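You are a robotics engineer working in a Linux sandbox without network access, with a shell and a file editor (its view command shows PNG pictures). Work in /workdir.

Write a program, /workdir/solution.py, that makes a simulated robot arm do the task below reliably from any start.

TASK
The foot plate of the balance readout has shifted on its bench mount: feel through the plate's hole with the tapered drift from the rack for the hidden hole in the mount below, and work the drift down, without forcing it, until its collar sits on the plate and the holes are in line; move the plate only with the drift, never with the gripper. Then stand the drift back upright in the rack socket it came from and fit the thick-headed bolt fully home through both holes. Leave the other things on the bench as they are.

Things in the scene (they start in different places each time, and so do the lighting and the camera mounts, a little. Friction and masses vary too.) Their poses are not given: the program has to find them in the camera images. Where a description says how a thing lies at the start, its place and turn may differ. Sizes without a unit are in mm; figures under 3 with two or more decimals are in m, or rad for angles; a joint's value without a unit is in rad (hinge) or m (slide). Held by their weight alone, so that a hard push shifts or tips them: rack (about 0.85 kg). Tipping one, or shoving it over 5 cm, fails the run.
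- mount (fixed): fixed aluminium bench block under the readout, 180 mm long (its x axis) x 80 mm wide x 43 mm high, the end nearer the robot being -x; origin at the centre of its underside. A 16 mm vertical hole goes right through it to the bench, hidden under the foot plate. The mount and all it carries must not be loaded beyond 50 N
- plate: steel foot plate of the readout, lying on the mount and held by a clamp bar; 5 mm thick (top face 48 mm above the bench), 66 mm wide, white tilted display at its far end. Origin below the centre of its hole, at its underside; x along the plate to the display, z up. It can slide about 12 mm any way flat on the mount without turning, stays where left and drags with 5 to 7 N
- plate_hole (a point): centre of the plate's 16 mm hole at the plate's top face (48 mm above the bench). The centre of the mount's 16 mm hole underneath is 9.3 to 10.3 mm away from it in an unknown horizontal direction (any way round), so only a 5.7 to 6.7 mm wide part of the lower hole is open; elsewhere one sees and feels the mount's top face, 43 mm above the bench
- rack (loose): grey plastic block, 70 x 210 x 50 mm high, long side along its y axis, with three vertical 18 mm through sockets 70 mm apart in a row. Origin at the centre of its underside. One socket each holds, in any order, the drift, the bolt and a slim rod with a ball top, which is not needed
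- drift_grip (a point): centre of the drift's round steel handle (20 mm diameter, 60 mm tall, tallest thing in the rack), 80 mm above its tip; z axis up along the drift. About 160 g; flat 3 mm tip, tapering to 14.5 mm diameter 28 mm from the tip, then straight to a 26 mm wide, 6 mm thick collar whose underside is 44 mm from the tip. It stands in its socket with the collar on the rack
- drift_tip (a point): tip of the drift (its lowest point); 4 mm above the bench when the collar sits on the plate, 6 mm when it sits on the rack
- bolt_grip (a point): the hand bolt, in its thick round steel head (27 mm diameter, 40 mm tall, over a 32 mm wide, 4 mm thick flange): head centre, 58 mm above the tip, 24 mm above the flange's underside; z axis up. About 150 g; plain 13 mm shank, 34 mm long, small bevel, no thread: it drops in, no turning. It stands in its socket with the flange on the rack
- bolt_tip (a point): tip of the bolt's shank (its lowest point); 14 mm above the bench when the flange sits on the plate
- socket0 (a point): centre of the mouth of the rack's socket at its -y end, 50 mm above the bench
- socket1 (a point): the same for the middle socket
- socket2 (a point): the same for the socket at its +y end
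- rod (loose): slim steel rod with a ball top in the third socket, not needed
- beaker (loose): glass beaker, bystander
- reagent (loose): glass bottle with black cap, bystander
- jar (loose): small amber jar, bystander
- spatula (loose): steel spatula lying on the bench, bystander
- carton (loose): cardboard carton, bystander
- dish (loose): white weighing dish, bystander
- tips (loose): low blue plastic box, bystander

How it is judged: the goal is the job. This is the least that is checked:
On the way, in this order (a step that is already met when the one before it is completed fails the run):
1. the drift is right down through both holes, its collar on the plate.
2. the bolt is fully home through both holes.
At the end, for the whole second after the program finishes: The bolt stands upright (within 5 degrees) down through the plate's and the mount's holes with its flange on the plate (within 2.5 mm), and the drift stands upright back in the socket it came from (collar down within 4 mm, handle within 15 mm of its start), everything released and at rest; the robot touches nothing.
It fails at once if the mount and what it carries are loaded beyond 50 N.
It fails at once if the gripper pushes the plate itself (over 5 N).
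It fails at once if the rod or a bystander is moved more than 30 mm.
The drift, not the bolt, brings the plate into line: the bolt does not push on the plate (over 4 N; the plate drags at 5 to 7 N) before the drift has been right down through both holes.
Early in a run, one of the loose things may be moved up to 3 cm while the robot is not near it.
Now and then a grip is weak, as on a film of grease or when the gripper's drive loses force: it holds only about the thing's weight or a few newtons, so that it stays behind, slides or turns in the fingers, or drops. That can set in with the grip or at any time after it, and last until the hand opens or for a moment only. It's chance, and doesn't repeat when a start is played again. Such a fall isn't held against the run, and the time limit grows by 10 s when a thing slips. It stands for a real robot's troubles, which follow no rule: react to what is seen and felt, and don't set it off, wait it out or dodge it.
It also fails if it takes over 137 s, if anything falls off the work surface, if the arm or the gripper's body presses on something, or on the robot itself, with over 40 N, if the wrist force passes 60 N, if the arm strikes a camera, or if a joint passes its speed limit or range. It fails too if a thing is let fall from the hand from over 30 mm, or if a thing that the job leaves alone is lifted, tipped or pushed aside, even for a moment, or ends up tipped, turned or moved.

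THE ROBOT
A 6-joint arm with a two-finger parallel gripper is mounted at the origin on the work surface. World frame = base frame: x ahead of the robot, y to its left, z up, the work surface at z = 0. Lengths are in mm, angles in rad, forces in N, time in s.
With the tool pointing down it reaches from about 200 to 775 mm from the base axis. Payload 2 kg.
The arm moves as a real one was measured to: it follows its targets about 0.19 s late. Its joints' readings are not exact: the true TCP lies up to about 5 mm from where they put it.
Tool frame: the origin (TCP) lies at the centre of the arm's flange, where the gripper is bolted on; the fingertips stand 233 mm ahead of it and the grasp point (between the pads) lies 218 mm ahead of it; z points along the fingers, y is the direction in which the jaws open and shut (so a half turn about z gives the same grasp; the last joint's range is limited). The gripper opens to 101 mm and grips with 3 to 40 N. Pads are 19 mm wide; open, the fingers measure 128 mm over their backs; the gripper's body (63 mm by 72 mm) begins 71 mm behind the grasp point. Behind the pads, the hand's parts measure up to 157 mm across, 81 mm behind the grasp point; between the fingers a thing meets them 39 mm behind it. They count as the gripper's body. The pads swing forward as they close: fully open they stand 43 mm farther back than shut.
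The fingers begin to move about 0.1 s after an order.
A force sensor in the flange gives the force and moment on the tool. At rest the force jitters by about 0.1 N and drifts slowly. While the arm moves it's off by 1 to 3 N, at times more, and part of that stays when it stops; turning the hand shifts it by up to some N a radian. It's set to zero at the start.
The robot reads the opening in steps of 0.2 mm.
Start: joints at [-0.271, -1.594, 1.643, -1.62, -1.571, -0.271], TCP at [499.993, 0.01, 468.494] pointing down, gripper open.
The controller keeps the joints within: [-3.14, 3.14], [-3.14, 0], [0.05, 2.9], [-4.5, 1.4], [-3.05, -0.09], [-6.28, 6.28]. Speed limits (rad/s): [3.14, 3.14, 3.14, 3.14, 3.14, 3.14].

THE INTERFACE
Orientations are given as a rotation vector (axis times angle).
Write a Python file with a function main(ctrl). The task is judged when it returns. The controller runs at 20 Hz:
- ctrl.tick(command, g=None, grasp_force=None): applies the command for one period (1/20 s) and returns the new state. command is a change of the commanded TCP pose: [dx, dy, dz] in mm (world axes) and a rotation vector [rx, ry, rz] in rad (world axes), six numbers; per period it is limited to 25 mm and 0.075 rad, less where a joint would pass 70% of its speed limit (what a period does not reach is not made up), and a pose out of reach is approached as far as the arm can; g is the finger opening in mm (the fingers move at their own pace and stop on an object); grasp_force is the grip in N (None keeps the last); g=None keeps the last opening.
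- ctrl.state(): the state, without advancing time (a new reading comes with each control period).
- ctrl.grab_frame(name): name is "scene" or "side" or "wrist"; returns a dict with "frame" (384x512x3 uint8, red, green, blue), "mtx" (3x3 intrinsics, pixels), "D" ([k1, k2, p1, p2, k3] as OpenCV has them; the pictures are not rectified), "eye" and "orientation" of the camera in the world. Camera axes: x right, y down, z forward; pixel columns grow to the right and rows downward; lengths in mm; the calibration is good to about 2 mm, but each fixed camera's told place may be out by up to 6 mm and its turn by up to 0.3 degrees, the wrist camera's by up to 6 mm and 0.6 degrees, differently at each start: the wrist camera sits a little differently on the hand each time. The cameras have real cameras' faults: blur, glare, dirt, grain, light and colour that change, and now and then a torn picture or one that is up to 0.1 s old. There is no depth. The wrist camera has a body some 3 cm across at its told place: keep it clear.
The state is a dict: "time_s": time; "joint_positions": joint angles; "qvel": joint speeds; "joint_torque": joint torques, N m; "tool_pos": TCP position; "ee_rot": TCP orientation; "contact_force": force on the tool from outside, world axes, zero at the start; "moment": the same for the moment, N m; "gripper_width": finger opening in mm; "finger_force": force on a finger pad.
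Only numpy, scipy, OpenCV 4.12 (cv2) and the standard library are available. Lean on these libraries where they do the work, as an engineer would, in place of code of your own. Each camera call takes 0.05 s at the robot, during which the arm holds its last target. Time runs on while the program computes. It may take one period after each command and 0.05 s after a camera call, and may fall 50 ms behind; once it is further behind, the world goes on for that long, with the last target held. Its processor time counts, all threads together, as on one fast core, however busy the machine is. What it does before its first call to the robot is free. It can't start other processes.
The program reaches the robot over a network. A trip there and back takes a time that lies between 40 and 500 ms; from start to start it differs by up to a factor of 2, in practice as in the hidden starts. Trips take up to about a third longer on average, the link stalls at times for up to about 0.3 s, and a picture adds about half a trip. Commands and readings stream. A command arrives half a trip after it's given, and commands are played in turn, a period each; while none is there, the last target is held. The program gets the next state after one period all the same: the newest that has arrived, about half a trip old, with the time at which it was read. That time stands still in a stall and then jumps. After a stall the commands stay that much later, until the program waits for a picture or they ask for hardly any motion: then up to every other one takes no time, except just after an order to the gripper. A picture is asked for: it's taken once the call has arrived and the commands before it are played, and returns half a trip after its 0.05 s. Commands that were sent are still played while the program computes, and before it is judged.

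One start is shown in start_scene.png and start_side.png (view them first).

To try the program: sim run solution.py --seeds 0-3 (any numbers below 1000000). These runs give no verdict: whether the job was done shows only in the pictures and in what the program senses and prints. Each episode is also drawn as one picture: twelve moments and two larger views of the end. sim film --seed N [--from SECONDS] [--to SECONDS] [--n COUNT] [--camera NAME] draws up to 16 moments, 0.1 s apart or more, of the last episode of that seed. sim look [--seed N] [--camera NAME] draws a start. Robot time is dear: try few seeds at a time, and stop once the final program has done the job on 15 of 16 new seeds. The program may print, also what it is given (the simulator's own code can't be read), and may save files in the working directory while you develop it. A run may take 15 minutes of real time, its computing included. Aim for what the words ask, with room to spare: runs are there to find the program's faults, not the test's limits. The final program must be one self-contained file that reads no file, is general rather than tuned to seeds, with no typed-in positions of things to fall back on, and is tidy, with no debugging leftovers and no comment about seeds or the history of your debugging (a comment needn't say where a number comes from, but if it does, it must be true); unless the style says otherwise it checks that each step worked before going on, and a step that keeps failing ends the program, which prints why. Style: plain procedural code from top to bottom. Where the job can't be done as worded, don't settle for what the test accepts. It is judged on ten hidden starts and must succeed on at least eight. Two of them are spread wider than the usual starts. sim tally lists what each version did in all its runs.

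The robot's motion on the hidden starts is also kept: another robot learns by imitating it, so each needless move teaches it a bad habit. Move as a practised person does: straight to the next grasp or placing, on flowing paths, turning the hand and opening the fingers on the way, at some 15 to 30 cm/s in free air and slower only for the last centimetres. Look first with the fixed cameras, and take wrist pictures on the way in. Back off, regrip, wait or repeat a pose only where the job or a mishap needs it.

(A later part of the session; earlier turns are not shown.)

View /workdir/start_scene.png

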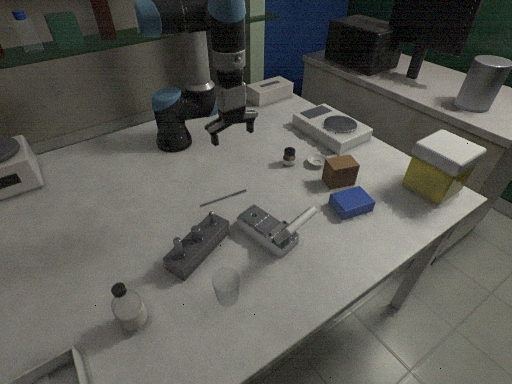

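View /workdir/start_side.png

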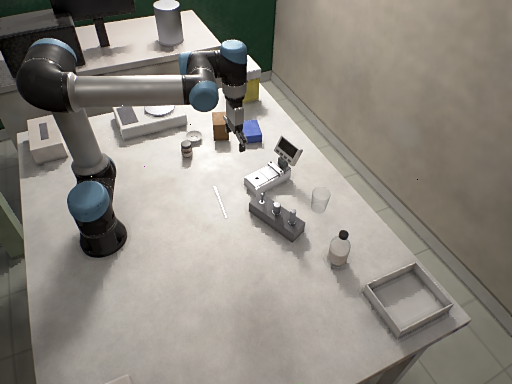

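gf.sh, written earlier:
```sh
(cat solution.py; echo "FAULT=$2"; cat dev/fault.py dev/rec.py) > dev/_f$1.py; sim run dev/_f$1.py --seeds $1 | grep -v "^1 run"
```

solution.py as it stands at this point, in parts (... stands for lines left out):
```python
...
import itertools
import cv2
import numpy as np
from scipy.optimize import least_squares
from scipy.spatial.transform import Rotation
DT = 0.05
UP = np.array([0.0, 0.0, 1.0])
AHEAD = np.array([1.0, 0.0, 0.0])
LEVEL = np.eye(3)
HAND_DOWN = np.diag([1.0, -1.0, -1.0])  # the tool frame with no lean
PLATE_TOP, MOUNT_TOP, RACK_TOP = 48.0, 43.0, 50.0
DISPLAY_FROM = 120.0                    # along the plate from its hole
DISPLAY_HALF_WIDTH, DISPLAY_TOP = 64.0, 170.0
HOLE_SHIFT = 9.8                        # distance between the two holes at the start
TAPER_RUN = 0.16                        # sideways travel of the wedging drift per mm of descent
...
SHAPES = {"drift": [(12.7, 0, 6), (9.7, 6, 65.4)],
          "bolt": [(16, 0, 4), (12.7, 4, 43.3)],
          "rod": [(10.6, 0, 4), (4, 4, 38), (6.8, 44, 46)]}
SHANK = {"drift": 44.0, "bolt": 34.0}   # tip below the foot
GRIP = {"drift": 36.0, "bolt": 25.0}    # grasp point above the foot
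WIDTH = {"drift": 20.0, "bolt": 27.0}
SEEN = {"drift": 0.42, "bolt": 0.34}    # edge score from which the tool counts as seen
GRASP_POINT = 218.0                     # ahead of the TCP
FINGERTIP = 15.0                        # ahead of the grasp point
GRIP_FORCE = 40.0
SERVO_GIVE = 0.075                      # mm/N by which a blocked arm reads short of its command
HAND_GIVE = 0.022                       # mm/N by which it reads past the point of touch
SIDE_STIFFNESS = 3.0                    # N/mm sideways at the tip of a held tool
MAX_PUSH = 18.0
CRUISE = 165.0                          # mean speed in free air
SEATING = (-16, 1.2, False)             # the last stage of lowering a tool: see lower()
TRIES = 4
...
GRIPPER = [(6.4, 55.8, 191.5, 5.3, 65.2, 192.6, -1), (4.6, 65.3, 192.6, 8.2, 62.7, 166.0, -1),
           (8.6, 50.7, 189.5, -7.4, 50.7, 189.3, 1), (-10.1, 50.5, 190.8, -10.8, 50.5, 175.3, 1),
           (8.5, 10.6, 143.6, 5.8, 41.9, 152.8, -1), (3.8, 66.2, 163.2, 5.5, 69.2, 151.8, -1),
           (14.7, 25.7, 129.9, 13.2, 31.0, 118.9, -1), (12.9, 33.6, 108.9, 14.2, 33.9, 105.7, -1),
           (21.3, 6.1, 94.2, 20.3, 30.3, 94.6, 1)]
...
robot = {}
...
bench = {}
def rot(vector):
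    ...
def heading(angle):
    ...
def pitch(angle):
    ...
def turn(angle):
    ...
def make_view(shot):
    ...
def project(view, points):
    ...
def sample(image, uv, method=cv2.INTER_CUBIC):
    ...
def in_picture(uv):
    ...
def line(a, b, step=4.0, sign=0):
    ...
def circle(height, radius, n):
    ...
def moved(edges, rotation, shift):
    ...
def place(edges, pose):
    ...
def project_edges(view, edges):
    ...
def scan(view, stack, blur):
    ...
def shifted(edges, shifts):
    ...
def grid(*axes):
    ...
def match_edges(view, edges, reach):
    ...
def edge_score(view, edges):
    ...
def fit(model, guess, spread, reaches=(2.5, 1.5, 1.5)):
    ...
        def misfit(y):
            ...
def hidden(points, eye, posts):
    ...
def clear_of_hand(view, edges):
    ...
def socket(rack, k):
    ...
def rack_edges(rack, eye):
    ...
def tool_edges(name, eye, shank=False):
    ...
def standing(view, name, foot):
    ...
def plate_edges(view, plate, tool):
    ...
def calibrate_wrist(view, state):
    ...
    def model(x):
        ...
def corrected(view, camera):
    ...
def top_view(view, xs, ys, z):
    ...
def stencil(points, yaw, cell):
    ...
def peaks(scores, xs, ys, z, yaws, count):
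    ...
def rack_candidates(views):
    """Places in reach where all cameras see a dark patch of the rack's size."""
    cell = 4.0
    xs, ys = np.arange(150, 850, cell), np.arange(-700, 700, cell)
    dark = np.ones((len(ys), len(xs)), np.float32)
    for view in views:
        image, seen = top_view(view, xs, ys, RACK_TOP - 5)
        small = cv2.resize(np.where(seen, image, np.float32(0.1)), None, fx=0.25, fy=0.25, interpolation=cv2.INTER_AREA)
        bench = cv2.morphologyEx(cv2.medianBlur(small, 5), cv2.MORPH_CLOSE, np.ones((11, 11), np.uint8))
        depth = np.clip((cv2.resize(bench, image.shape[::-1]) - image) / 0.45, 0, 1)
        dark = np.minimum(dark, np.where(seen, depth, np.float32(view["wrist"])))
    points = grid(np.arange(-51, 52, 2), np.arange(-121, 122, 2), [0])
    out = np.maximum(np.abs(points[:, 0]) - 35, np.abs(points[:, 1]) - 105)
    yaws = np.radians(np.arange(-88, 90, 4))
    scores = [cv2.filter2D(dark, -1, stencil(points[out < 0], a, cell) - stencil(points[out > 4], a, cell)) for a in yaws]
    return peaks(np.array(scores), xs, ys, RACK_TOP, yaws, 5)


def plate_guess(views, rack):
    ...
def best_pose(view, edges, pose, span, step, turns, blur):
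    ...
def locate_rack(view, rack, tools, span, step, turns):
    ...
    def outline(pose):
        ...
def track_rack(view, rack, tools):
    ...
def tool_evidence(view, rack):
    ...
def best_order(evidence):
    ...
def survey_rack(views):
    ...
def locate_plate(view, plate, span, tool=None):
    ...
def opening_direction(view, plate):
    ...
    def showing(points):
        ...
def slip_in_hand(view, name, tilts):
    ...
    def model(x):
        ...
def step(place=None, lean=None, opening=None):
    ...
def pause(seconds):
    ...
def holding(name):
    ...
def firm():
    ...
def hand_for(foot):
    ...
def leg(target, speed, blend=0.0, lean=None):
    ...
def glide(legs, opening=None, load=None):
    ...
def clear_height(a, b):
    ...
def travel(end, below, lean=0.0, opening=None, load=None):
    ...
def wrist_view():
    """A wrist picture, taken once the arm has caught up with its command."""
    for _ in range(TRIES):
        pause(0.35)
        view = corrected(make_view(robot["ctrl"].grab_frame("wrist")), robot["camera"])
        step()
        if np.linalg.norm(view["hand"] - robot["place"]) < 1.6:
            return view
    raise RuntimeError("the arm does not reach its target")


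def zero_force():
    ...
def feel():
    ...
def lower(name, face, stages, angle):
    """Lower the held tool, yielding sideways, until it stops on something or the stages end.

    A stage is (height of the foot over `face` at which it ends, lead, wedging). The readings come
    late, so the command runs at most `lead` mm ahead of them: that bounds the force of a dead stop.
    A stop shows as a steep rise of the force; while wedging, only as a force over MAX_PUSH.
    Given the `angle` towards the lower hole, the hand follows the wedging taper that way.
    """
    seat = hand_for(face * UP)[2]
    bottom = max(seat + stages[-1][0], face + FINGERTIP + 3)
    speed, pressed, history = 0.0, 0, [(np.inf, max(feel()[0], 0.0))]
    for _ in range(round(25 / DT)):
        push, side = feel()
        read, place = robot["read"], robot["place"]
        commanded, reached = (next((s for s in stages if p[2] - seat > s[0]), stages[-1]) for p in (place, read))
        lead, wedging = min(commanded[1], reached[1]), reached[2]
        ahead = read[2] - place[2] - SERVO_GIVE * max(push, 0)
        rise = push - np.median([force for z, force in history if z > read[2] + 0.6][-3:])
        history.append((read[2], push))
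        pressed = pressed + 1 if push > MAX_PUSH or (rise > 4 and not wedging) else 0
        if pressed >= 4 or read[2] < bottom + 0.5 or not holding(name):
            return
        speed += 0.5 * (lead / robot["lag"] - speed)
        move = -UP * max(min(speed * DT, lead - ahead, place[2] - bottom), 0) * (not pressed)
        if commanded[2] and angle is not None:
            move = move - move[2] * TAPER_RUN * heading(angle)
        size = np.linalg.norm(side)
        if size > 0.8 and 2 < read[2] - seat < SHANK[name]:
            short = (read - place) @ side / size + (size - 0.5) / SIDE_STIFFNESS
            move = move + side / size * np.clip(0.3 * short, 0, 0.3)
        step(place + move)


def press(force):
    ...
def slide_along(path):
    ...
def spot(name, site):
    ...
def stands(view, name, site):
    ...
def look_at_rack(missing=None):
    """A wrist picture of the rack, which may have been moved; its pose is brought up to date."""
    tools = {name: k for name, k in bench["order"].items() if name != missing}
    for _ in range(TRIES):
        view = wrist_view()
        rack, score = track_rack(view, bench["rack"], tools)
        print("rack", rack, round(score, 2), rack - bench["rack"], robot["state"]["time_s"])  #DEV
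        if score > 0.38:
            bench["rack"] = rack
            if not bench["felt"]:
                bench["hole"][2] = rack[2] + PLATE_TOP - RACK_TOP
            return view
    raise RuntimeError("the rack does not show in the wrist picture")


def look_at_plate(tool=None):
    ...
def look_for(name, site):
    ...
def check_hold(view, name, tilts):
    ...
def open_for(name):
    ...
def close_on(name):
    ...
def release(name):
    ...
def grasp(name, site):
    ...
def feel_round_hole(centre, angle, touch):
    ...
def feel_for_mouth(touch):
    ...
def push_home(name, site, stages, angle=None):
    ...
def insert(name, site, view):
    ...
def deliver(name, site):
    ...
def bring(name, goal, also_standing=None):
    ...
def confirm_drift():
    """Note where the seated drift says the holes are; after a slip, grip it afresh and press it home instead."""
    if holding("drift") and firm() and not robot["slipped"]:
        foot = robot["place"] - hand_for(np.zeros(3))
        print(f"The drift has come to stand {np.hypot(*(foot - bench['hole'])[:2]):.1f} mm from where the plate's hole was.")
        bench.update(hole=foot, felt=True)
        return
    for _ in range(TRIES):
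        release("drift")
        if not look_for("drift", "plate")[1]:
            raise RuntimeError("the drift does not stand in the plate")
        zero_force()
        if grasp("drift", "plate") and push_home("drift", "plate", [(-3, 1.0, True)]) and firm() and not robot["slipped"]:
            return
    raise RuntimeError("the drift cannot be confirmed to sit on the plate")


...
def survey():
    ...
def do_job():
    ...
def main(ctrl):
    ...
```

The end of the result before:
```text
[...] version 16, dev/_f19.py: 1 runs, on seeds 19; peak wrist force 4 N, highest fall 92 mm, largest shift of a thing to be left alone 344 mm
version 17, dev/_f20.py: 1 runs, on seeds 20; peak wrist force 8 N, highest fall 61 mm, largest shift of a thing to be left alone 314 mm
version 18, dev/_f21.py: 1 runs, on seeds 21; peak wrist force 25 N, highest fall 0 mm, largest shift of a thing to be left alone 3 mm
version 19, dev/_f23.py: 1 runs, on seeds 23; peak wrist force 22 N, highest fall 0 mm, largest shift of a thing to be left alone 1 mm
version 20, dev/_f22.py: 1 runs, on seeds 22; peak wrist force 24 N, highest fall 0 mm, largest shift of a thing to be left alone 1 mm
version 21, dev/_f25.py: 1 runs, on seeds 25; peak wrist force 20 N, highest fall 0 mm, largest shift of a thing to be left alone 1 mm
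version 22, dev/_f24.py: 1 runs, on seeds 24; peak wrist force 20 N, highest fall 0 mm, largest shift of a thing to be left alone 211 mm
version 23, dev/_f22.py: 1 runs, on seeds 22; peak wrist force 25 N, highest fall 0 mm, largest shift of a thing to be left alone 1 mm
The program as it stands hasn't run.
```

```bash
cd /workdir && cp solution.py dev/v4.py && python3 - <<'E'
s=open('solution.py').read()
s=s.replace("""    speed, pressed, history = 0.0, 0, [(np.inf, max(feel()[0], 0.0))]
""","""    speed, pressed, at_bottom, history = 0.0, 0, 0.0, [(np.inf, max(feel()[0], 0.0))]
""")
s=s.replace("""        if pressed >= 4 or read[2] < bottom + 0.5 or not holding(name):
""","""        at_bottom += DT * (place[2] < bottom + 0.1)
        if pressed >= 4 or at_bottom > 2 * robot["lag"] or not holding(name):
""")
s=s.replace("""        size = np.linalg.norm(side)
        if size > 0.8 and 2 < read[2] - seat < SHANK[name]:
""","""        size, height = np.linalg.norm(side), read[2] - seat
        if size > 0.8 and abs(height) > 2 and height < SHANK[name]:  # a collar touching down feels like a side force
""")
s=s.replace('''    for _ in range(TRIES):
        pause(0.35)
        view = corrected(make_view(robot["ctrl"].grab_frame("wrist")), robot["camera"])
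        step()
        if np.linalg.norm(view["hand"] - robot["place"]) < 1.6:
            return view
''','''    for tolerance in (1.6, 1.6, 3.0, 5.0):  # an arm that presses on something stays a little short
        pause(0.35)
        view = corrected(make_view(robot["ctrl"].grab_frame("wrist")), robot["camera"])
        step()
        if np.linalg.norm(view["hand"] - robot["place"]) < tolerance:
            return view
''')
open('solution.py','w').write(s)
E
cat dev/fault.py; (sh dev/gf.sh 24 "{'grip':[(1,130,9999,19.92)]}" > /tmp/a24 2>&1 &  sh dev/gf.sh 22 "{'grip':[(1,110,9999,19.9)]}" > /tmp/a22 2>&1; wait); cat /tmp/a24 /tmp/a22
```

```text

import types as _ty2
_main2=main
_od=opening_direction
if 'wrongdir' in FAULT: opening_direction=lambda v,p:_od(v,p)+FAULT['wrongdir']
_ins=insert
def insert(name,site,view):
    if name=='bolt' and 'boltoff' in FAULT: bench['hole']=bench['hole']+FAULT.pop('boltoff')
    return _ins(name,site,view)
def main(ctrl):
    S={'grip':0,'n':0,'g':None,'closed':False}
    def tick(c,g=None,f=None):
        if g is not None:
            S['g']=g; cl=g<18
            if cl and not S['closed']: S['grip']+=1; S['n']=0
            S['closed']=cl
        S['n']+=1
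        if S['closed']:
            for grip,t0,t1,kind in FAULT.get('grip',[]):
                if grip==S['grip']:
                    if S['n']==t0:
                        print('## fault',kind,ctrl.state()['time_s'])
                        if kind=='weak': g,f=S['g'],3
                        else: g=kind
                    if S['n']==t1: g,f=S['g'],40
        return ctrl.tick(c,g,f)
    _main2(_ty2.SimpleNamespace(tick=tick,grab_frame=ctrl.grab_frame,state=ctrl.state))
_gr=grasp
def grasp(name,site):
    if (name,site) not in FAULT.get('hold',{}): return _gr(name,site)
    up,ln=FAULT['hold'].pop((name,site)); place=spot(name,site)+(GRIP[name]+up)*UP
    glide([leg([*place[:2],robot['place'][2]-8],120,12,ln),leg(place,100)]); pause(.2)
    robot.update(foot=-GRIP[name]*UP,tilt=0.0,slipped=False); print('## hold',name,up,ln); return close_on(name)
seed 24: ran (69.1 s, 1.79 s of it while the program computed)
  peaks (forces smoothed over 0.04 s; joint_speed as a share of its limit): {'wrist_N': 27.86, 'joint_speed': 0.22}
  printed:
    survey [ 409.07 -187.34   49.68   -0.06] {'drift': 1, 'bolt': 0, 'rod': 2} 1.46 [475.17   4.56  48.06   0.  ] 0.56 0.8
    rack [ 407.42 -187.32   51.05   -0.07] 0.53 [-1.65  0.02  1.37 -0.01] 4.8583
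       standing drift [-0.75  0.83 -0.  ] 0.52
    plate [476.3    3.71  49.09  -0.  ] 0.6 [ 1.14 -0.86  0.04] 9.825
       in hand drift [ 1.18 -0.   -0.09] [ 1.49 -0.   -0.19] [0.62 0.62]
    dir 29.999999999999996 0.6000000000000001
    ## fault 19.92 13.3667
       stop at -15.52 6.4 33.0083
       in hand drift [ 0.69 -0.    0.09] [-10.59   0.    -0.2 ] [0.39 0.41]
    plate [484.51   6.25  49.2   -0.  ] 0.52 [8.21 2.54 0.11] 37.05
       standing drift [ 2.43  0.06 -0.  ] 0.47
       stop at 0.51 21.8 40.2667
    The drift sits in the plate, +0.5 mm from the expected height.
    rack [ 407.1  -187.44   50.9    -0.07] 0.57 [-0.32 -0.12 -0.15  0.  ] 43.3667
       in hand drift [ 1.38 -0.01  0.18] [ 1.96 -0.01 -0.01] [0.62 0.62]
       stop at 0.87 8.2 47.0583
    The drift sits in the rack, +0.9 mm from the expected height.
    rack [ 407.99 -187.08   50.58   -0.07] 0.56 [ 0.89  0.37 -0.32  0.  ] 50.0417
       standing bolt [ 0.05  0.38 -0.  ] 0.58
       standing drift [ 0.    0.07 -0.  ] 0.58
    plate [484.26   5.81  48.65   0.  ] 0.58 [-0.26 -0.44  0.07] 55.3583
       in hand bolt [ 0.35  0.01 -0.04] [0.25 0.02 0.25] [0.61 0.6 ]
       stop at 0.46 7.9 64.875
    The bolt sits in the plate, +0.5 mm from the expected height.
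    bolt [0.87 1.13 0.42]
       standing bolt [2.67 0.11 0.  ] 0.4
    Done: the bolt is home and the drift is back in its socket.
    log 1145244
seed 24 drawn, picture: /workdir/pics/film_57_24.png
seed 22: ran (68.65 s, 1.62 s of it while the program computed)
  peaks (forces smoothed over 0.04 s; joint_speed as a share of its limit): {'wrist_N': 25.5, 'joint_speed': 0.21}
  printed:
    survey [ 588.03 -262.47   50.14    0.56] {'drift': 2, 'bolt': 0, 'rod': 1} 1.3 [565.05  42.78  48.02   0.09] 0.66 0.84
    rack [ 589.13 -267.13   51.8     0.55] 0.62 [ 1.1  -4.66  1.66 -0.01] 4.425
       standing drift [-0.81  0.21 -0.  ] 0.6
    plate [565.55  42.93  49.78   0.1 ] 0.65 [ 0.49  0.15 -0.02] 9.6333
       in hand drift [ 0.95 -0.   -0.35] [ 0.98 -0.   -0.36] [0.71 0.71]
    dir 355.0 0.65
    ## fault 19.9 11.8667
       stop at -15.55 5.4 33.3167
       in hand drift [-0.39 -0.   -0.05] [-2.43 -0.    0.18] [0.43 0.48]
    plate [574.47  42.56  49.81   0.1 ] 0.47 [ 8.93 -0.38  0.03] 37.1833
       standing drift [-2.5   0.47 -0.  ] 0.52
       stop at 0.19 19.1 40.9583
    The drift sits in the plate, +0.2 mm from the expected height.
    rack [ 588.99 -267.28   51.18    0.55] 0.65 [-0.14 -0.15 -0.62 -0.  ] 44.1833
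       in hand drift [-0.48 -0.02 -0.08] [-0.67 -0.02 -0.01] [0.65 0.66]
       stop at 1.13 8.2 47.7167
    The drift sits in the rack, +1.1 mm from the expected height.
    rack [ 589.46 -266.03   50.91    0.55] 0.63 [ 0.46  1.25 -0.27  0.  ] 50.6583
       standing bolt [-0.45 -0.02 -0.  ] 0.64
       standing drift [-0.36 -0.07 -0.  ] 0.64
    plate [574.84  42.5   48.86   0.1 ] 0.63 [ 0.36 -0.06 -0.05] 56.375
       in hand bolt [ 0.06  0.01 -0.19] [ 0.15  0.01 -0.23] [0.71 0.71]
       stop at 0.36 7.5 64.6
    The bolt sits in the plate, +0.4 mm from the expected height.
    bolt [0.   0.   0.31]
       standing bolt [1.16 0.2  0.  ] 0.5
    Done: the bolt is home and the drift is back in its socket.
    log 1143747
seed 22 drawn, picture: /workdir/pics/film_56_22.png
```

```bash
cd /workdir && python3 - <<'E'
s=open('solution.py').read()
s=s.replace("        bench = cv2.morphologyEx(","        ground = cv2.morphologyEx(").replace("cv2.resize(bench, image.shape","cv2.resize(ground, image.shape")
s=s.replace('''        print(f"The drift has come to stand {np.hypot(*(foot - bench['hole'])[:2]):.1f} mm from where the plate's hole was.")
''','''        print(f"The drift stands {np.hypot(*(foot - bench['hole'])[:2]):.1f} mm from where the plate's hole was.")
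''')
open('dev/master.py','w').write(s)
E
grep -v '#DEV$' dev/master.py > solution.py; python3 -m py_compile solution.py && python3 -m pyflakes solution.py 2>&1 | head; awk 'length>120{print FILENAME": "FNR": "length}' solution.py; grep -n -i "seed\|debug\|DEV" solution.py; sim run solution.py --seeds 100-103
```

```text
solution.py: 340: 122
solution.py: 871: 122
seed 100: ran (50.27 s, 1.45 s of it while the program computed)
  peaks (forces smoothed over 0.04 s; joint_speed as a share of its limit): {'wrist_N': 19.09, 'joint_speed': 0.23}
  printed:
    The drift sits in the plate, +0.4 mm from the expected height.
    The drift stands 8.4 mm from where the plate's hole was.
    The drift sits in the rack, +0.8 mm from the expected height.
    The bolt sits in the plate, -1.2 mm from the expected height.
    Done: the bolt is home and the drift is back in its socket.
seed 101: ran (50.96 s, 1.47 s of it while the program computed)
  peaks (forces smoothed over 0.04 s; joint_speed as a share of its limit): {'wrist_N': 18.24, 'joint_speed': 0.18}
  printed:
    The drift sits in the plate, +0.2 mm from the expected height.
    The drift stands 9.4 mm from where the plate's hole was.
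    The drift sits in the rack, +0.7 mm from the expected height.
    The bolt sits in the plate, -0.8 mm from the expected height.
    Done: the bolt is home and the drift is back in its socket.
seed 102: ran (51.42 s, 1.52 s of it while the program computed)
  peaks (forces smoothed over 0.04 s; joint_speed as a share of its limit): {'wrist_N': 20.09, 'joint_speed': 0.21}
  printed:
    The drift sits in the plate, +0.5 mm from the expected height.
    The drift stands 9.7 mm from where the plate's hole was.
    The drift sits in the rack, +0.6 mm from the expected height.
    The bolt sits in the plate, -1.1 mm from the expected height.
    Done: the bolt is home and the drift is back in its socket.
seed 103: ran (46.63 s, 1.55 s of it while the program computed)
  peaks (forces smoothed over 0.04 s; joint_speed as a share of its limit): {'wrist_N': 16.58, 'joint_speed': 0.18}
  printed:
    The drift sits in the plate, +0.5 mm from the expected height.
    The drift stands 9.4 mm from where the plate's hole was.
    The drift sits in the rack, +0.2 mm from the expected height.
    The bolt sits in the plate, +0.2 mm from the expected height.
    Done: the bolt is home and the drift is back in its socket.
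seed 100 drawn, picture: /workdir/pics/film_61_100.png
seed 101 drawn, picture: /workdir/pics/film_61_101.png
seed 102 drawn, picture: /workdir/pics/film_61_102.png
seed 103 drawn, picture: /workdir/pics/film_61_103.png
4 run
```

View /workdir/pics/film_61_100.png

View /workdir/pics/film_61_102.png

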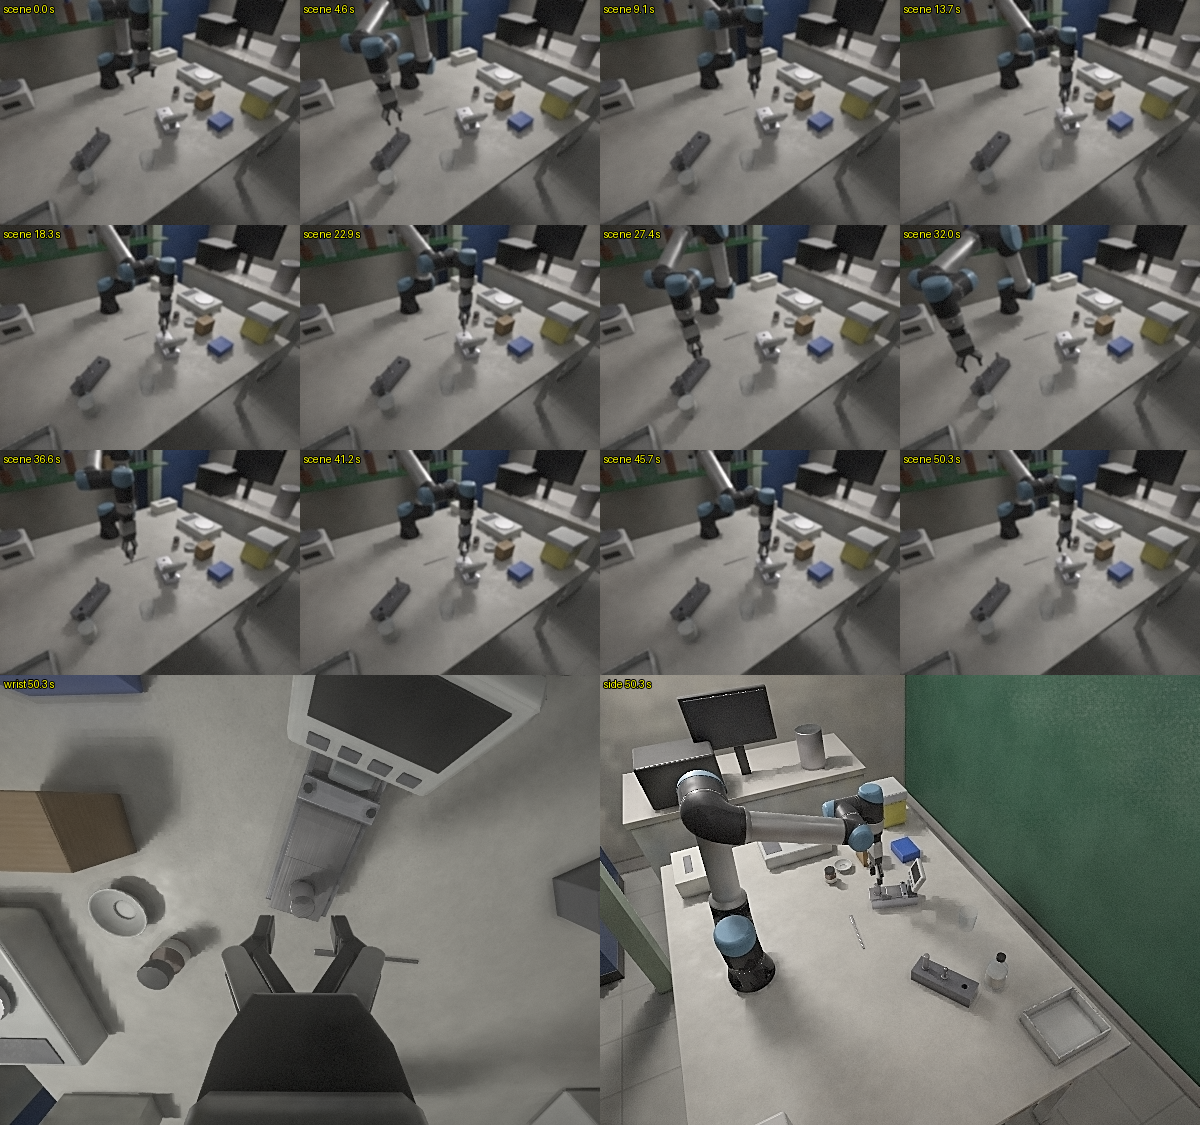

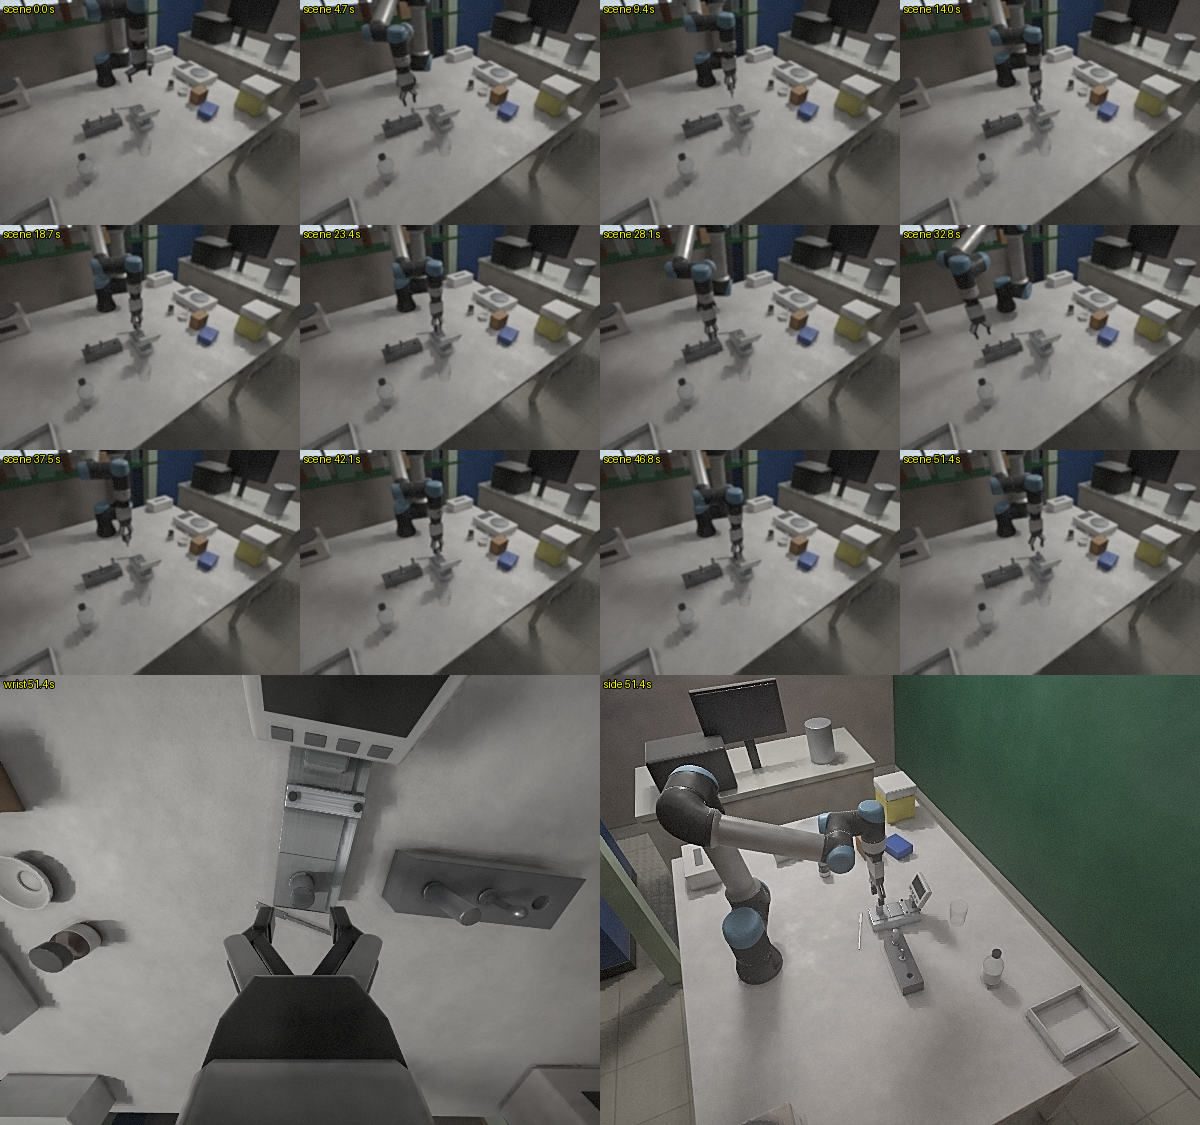

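```bash
cd /workdir && sim run solution.py --seeds 104-109
```

```text
seed 104: ran (51.24 s, 1.67 s of it while the program computed)
  peaks (forces smoothed over 0.04 s; joint_speed as a share of its limit): {'wrist_N': 16.28, 'joint_speed': 0.2}
  printed:
    The drift sits in the plate, +0.3 mm from the expected height.
    The drift stands 9.2 mm from where the plate's hole was.
    The drift sits in the rack, +1.5 mm from the expected height.
    The bolt sits in the plate, +0.0 mm from the expected height.
    Done: the bolt is home and the drift is back in its socket.
seed 105: ran (54.96 s, 1.51 s of it while the program computed)
  peaks (forces smoothed over 0.04 s; joint_speed as a share of its limit): {'wrist_N': 19.43, 'joint_speed': 0.19}
  printed:
    The drift sits in the plate, -0.2 mm from the expected height.
    The drift stands 9.6 mm from where the plate's hole was.
    The drift sits in the rack, +0.6 mm from the expected height.
    The bolt sits in the plate, +0.3 mm from the expected height.
    Done: the bolt is home and the drift is back in its socket.
seed 106: ran (54.3 s, 1.63 s of it while the program computed)
  peaks (forces smoothed over 0.04 s; joint_speed as a share of its limit): {'wrist_N': 14.96, 'joint_speed': 0.17}
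  printed:
    The drift sits in the plate, +0.7 mm from the expected height.
    The drift stands 9.6 mm from where the plate's hole was.
    The drift sits in the rack, +0.4 mm from the expected height.
    The bolt sits in the plate, +0.3 mm from the expected height.
    Done: the bolt is home and the drift is back in its socket.
seed 107: ran (54.26 s, 1.77 s of it while the program computed)
  peaks (forces smoothed over 0.04 s; joint_speed as a share of its limit): {'wrist_N': 17.77, 'joint_speed': 0.18}
  printed:
    The drift sits in the plate, +0.0 mm from the expected height.
    The drift stands 9.9 mm from where the plate's hole was.
    The drift sits in the rack, +1.0 mm from the expected height.
    The bolt has slipped out of the fingers.
    The bolt sits in the plate, -0.2 mm from the expected height.
    Done: the bolt is home and the drift is back in its socket.
seed 108: ran (52.23 s, 1.48 s of it while the program computed)
  peaks (forces smoothed over 0.04 s; joint_speed as a share of its limit): {'wrist_N': 19.36, 'joint_speed': 0.2}
  printed:
    The drift sits in the plate, +0.1 mm from the expected height.
    The drift stands 9.2 mm from where the plate's hole was.
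    The drift sits in the rack, +0.4 mm from the expected height.
    The bolt sits in the plate, +0.2 mm from the expected height.
    Done: the bolt is home and the drift is back in its socket.
seed 109: ran (48.85 s, 1.48 s of it while the program computed)
  peaks (forces smoothed over 0.04 s; joint_speed as a share of its limit): {'wrist_N': 18.38, 'joint_speed': 0.2}
  printed:
    The drift sits in the plate, +0.3 mm from the expected height.
    The drift stands 9.8 mm from where the plate's hole was.
    The drift sits in the rack, +0.7 mm from the expected height.
    The bolt sits in the plate, -0.2 mm from the expected height.
    Done: the bolt is home and the drift is back in its socket.
seed 104 drawn, picture: /workdir/pics/film_67_104.png
seed 105 drawn, picture: /workdir/pics/film_67_105.png
seed 106 drawn, picture: /workdir/pics/film_67_106.png
seed 107 drawn, picture: /workdir/pics/film_67_107.png
seed 108 drawn, picture: /workdir/pics/film_67_108.png
seed 109 drawn, picture: /workdir/pics/film_67_109.png
6 run
```

```bash
cd /workdir && sim film --seed 107 --from 31 --to 42 --n 16 --camera wrist
```

View /workdir/pics/film_67_107.png

```text
picture: /workdir/pics/part_1_107.png
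```

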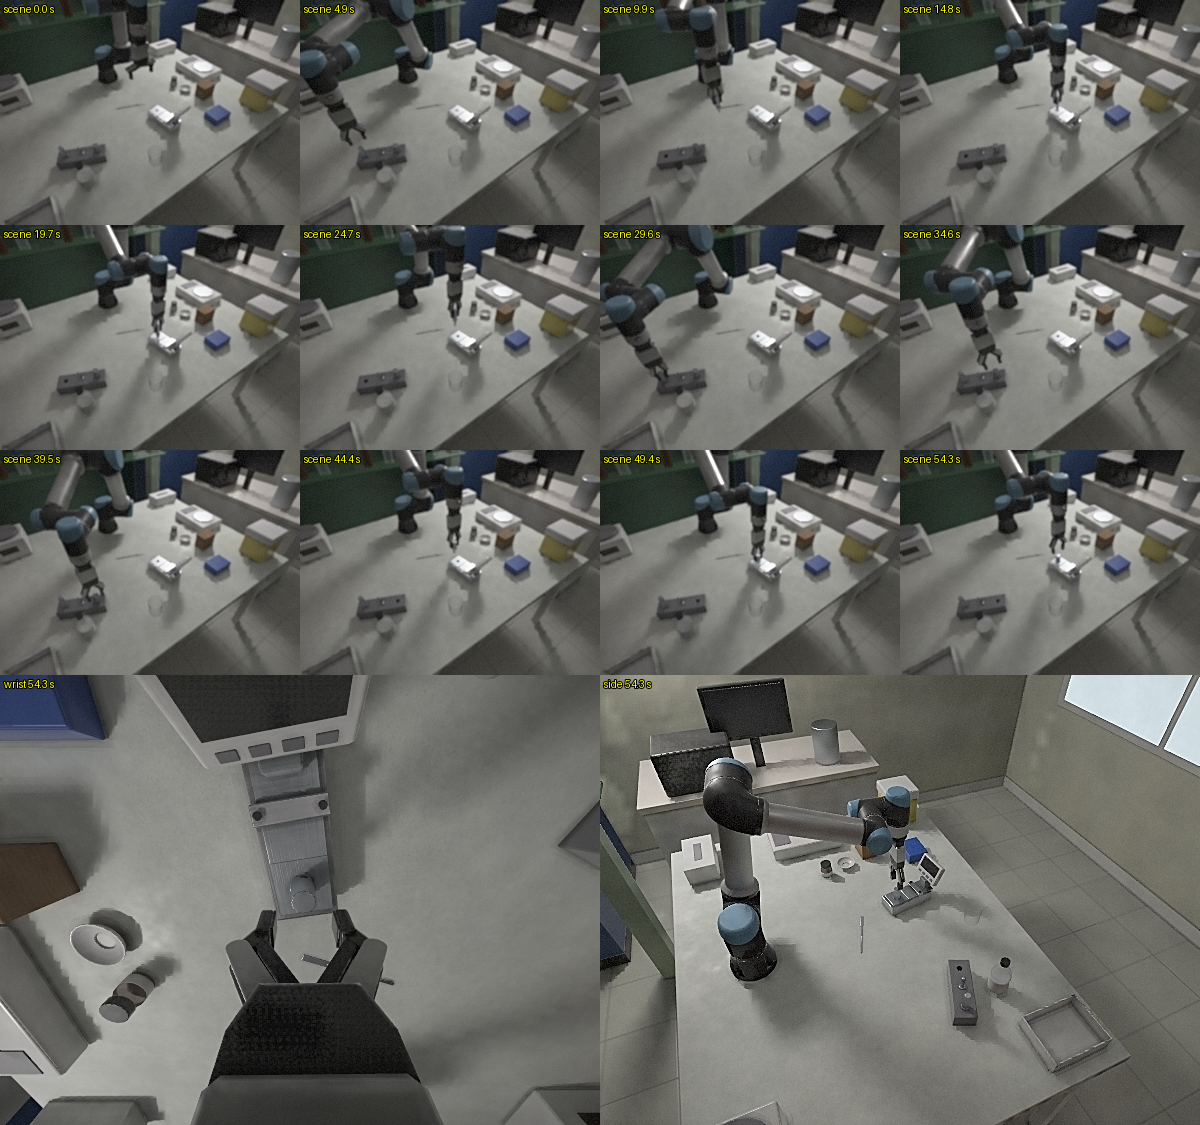

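View /workdir/pics/part_1_107.png

```bash
cd /workdir && sim run solution.py --seeds 110-115; sim tally | tail -3
```

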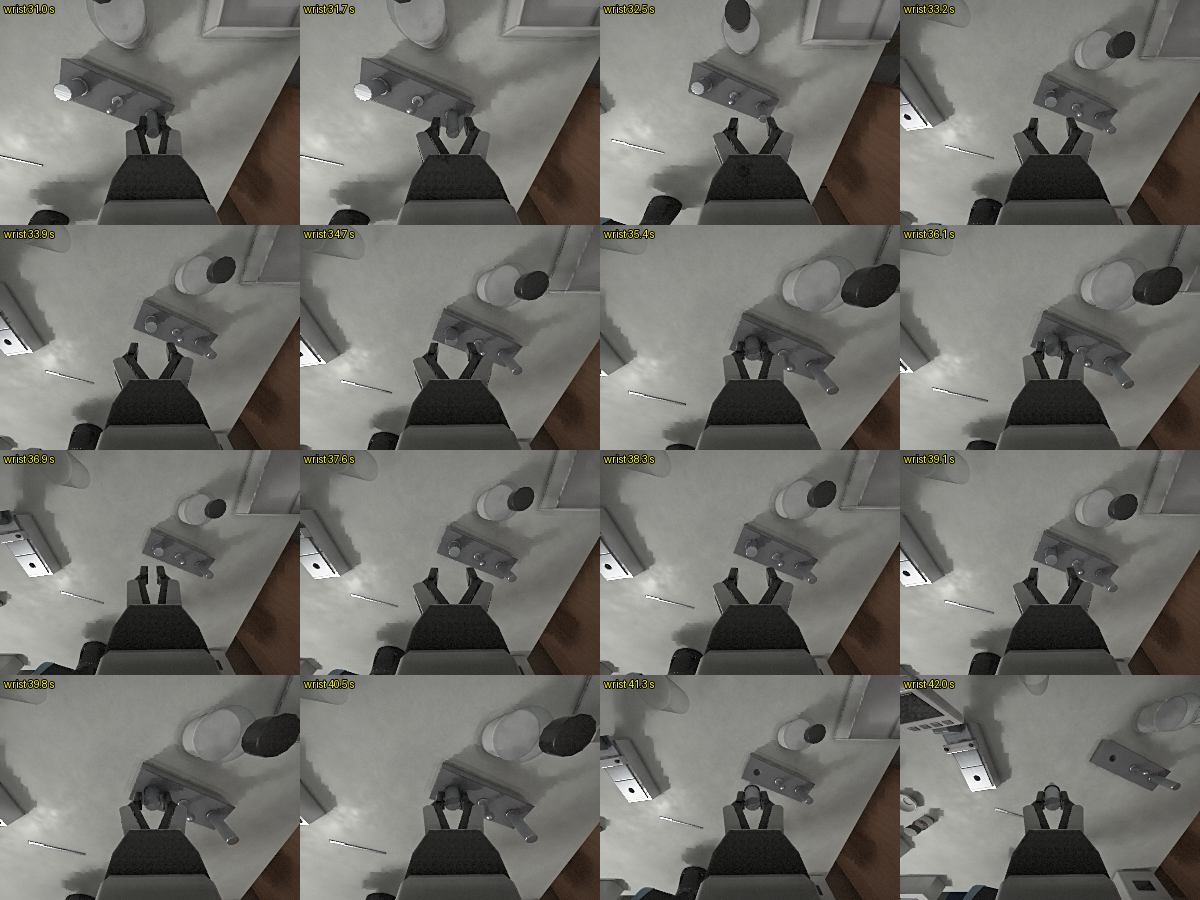

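```text
seed 110: ran (49.85 s, 1.48 s of it while the program computed)
  peaks (forces smoothed over 0.04 s; joint_speed as a share of its limit): {'wrist_N': 16.72, 'joint_speed': 0.2}
  printed:
    The drift sits in the plate, +0.7 mm from the expected height.
    The drift stands 8.8 mm from where the plate's hole was.
    The drift sits in the rack, +0.9 mm from the expected height.
    The bolt sits in the plate, -1.5 mm from the expected height.
    Done: the bolt is home and the drift is back in its socket.
seed 111: ran (57.37 s, 1.49 s of it while the program computed)
  peaks (forces smoothed over 0.04 s; joint_speed as a share of its limit): {'wrist_N': 22.53, 'joint_speed': 0.19}
  printed:
    The drift sits in the plate, -0.0 mm from the expected height.
    The drift stands 9.2 mm from where the plate's hole was.
    The drift sits in the rack, +0.5 mm from the expected height.
    The bolt sits in the plate, +0.1 mm from the expected height.
    Done: the bolt is home and the drift is back in its socket.
seed 112: ran (49.42 s, 1.46 s of it while the program computed)
  peaks (forces smoothed over 0.04 s; joint_speed as a share of its limit): {'wrist_N': 22.55, 'joint_speed': 0.19}
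  printed:
    The drift sits in the plate, +0.1 mm from the expected height.
    The drift stands 9.1 mm from where the plate's hole was.
    The drift sits in the rack, +0.6 mm from the expected height.
    The bolt sits in the plate, +0.2 mm from the expected height.
    Done: the bolt is home and the drift is back in its socket.
seed 113: ran (49.87 s, 1.52 s of it while the program computed)
  peaks (forces smoothed over 0.04 s; joint_speed as a share of its limit): {'wrist_N': 22.13, 'joint_speed': 0.22}
  printed:
    The drift sits in the plate, -0.2 mm from the expected height.
    The drift stands 9.3 mm from where the plate's hole was.
    The drift sits in the rack, +0.7 mm from the expected height.
    The bolt sits in the plate, -0.3 mm from the expected height.
    Done: the bolt is home and the drift is back in its socket.
seed 114: ran (59.05 s, 1.43 s of it while the program computed)
  peaks (forces smoothed over 0.04 s; joint_speed as a share of its limit): {'wrist_N': 19.33, 'joint_speed': 0.2}
  printed:
    The drift sits in the plate, +0.4 mm from the expected height.
    The drift stands 8.9 mm from where the plate's hole was.
    The drift sits in the rack, +1.0 mm from the expected height.
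    The bolt sits in the plate, -0.2 mm from the expected height.
    Done: the bolt is home and the drift is back in its socket.
seed 115: ran (61.65 s, 1.45 s of it while the program computed)
  peaks (forces smoothed over 0.04 s; joint_speed as a share of its limit): {'wrist_N': 21.64, 'joint_speed': 0.19}
  printed:
    The drift sits in the plate, -0.3 mm from the expected height.
    The drift stands 8.1 mm from where the plate's hole was.
    The drift sits in the rack, +0.7 mm from the expected height.
    The bolt sits in the plate, +1.6 mm from the expected height.
    Done: the bolt is home and the drift is back in its socket.
seed 110 drawn, picture: /workdir/pics/film_73_110.png
seed 111 drawn, picture: /workdir/pics/film_73_111.png
seed 112 drawn, picture: /workdir/pics/film_73_112.png
seed 113 drawn, picture: /workdir/pics/film_73_113.png
seed 114 drawn, picture: /workdir/pics/film_73_114.png
seed 115 drawn, picture: /workdir/pics/film_73_115.png
6 run
version 24, dev/_f22.py: 1 runs, on seeds 22; peak wrist force 26 N, highest fall 0 mm, largest shift of a thing to be left alone 1 mm
version 25, dev/_f24.py: 1 runs, on seeds 24; peak wrist force 28 N, highest fall 0 mm, largest shift of a thing to be left alone 1 mm
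version 26, solution.py as it stands: 16 runs, on seeds 100-115; peak wrist force 23 N, highest fall 0 mm, largest shift of a thing to be left alone 1 mm
```

```bash
cd /workdir && python3 - <<'E'
import cv2,glob,numpy as np
W=[];S=[]
for s in range(100,116):
    im=cv2.imread(sorted(glob.glob(f'pics/film_*_{s}.png'))[-1])
    w=cv2.resize(im[820:960,225:385],None,fx=2,fy=2,interpolation=cv2.INTER_CUBIC); cv2.putText(w,str(s),(4,20),0,.7,(0,255,255),2); W.append(w)
    d=cv2.resize(im[820:1100,780:1140],None,fx=1.15,fy=1.15,interpolation=cv2.INTER_CUBIC); cv2.putText(d,str(s),(4,20),0,.7,(0,255,255),2); S.append(d)
for n,L in(('w',W),('s',S)): cv2.imwrite(f'pics/end_{n}.png',np.vstack([np.hstack(L[i:i+4]) for i in range(0,16,4)]))
E
```

View /workdir/pics/end_w.png

View /workdir/pics/end_s.png

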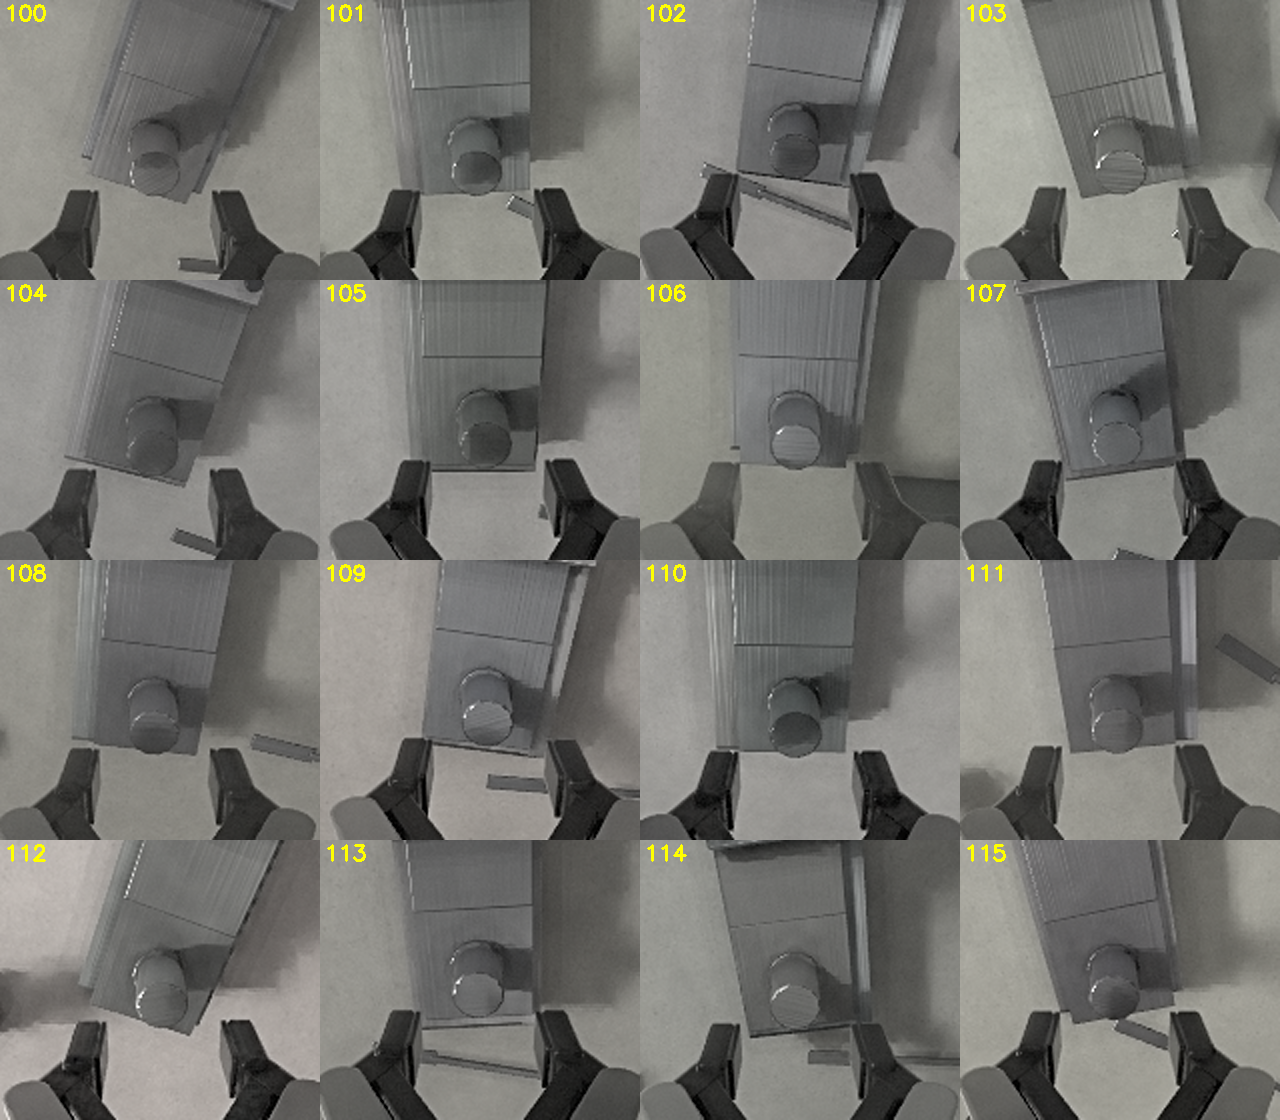

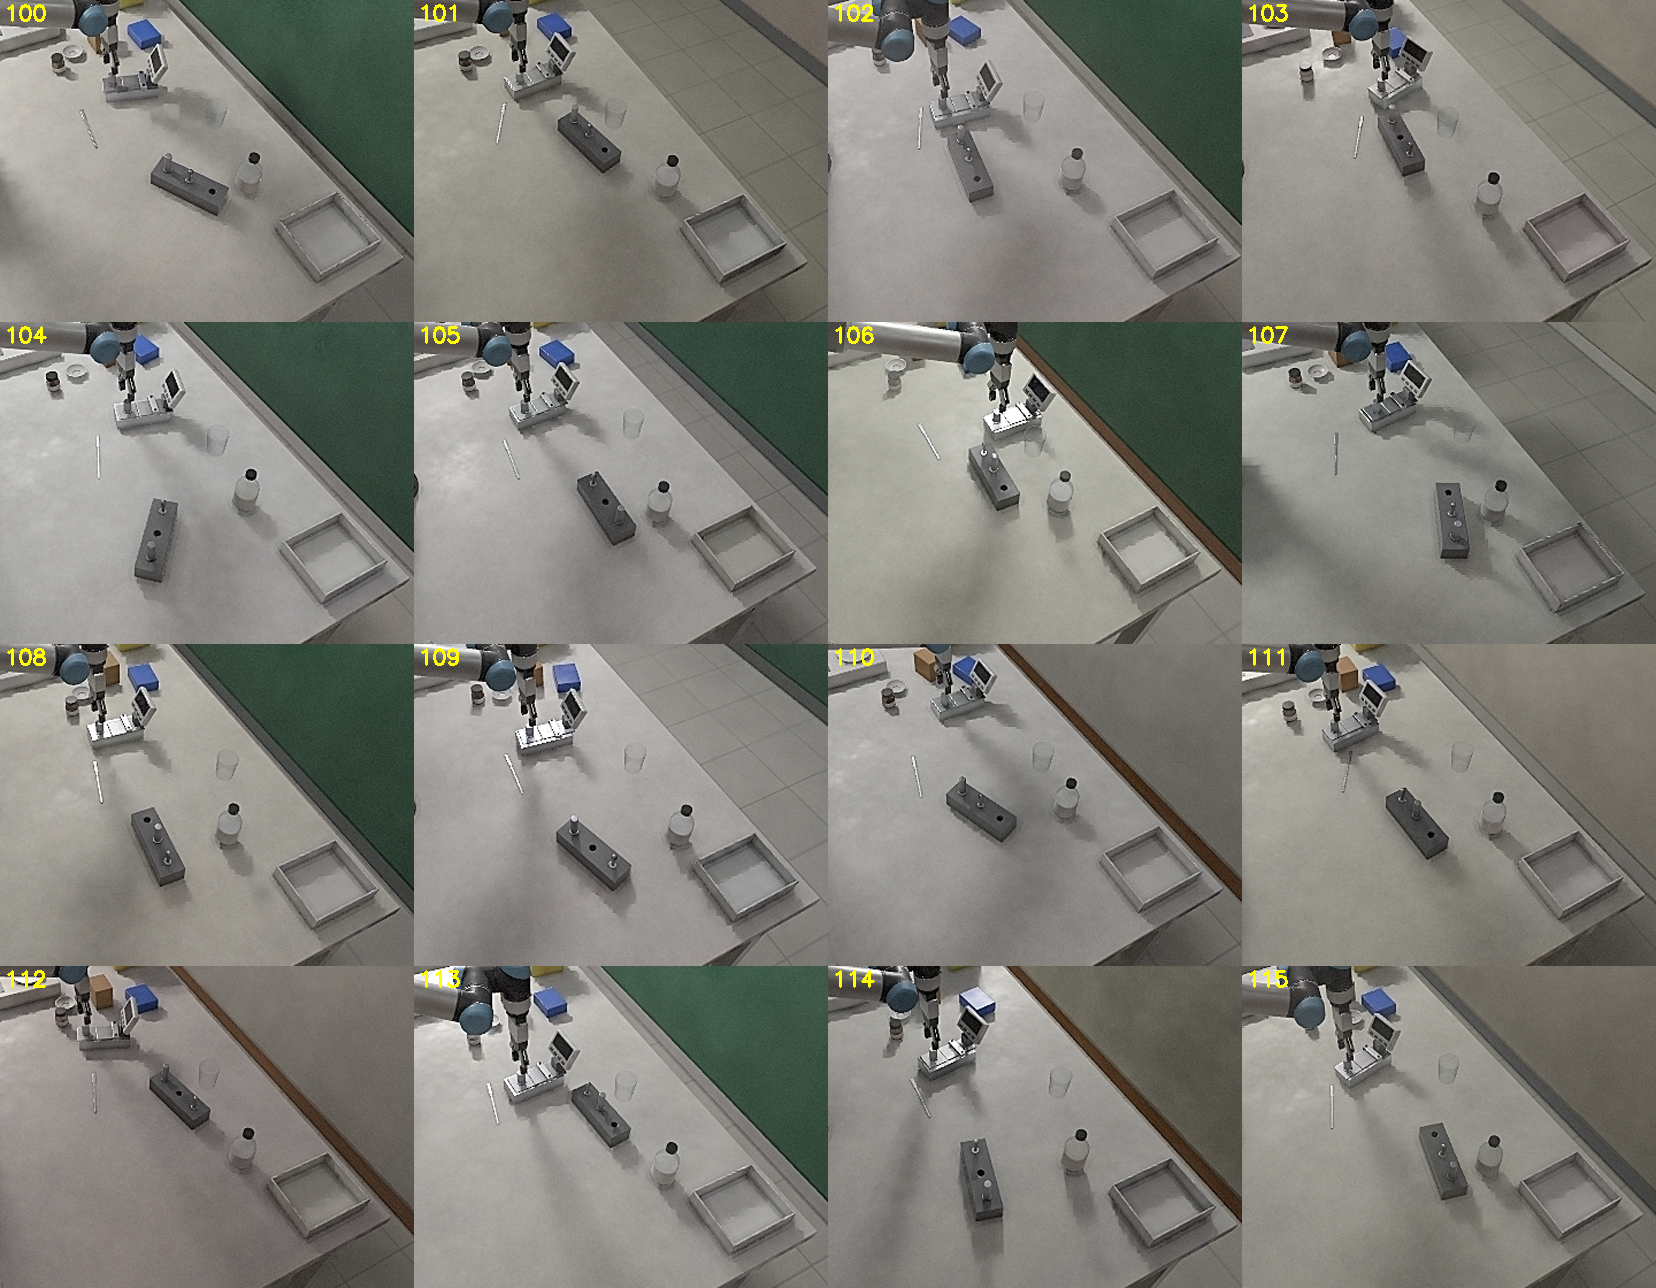

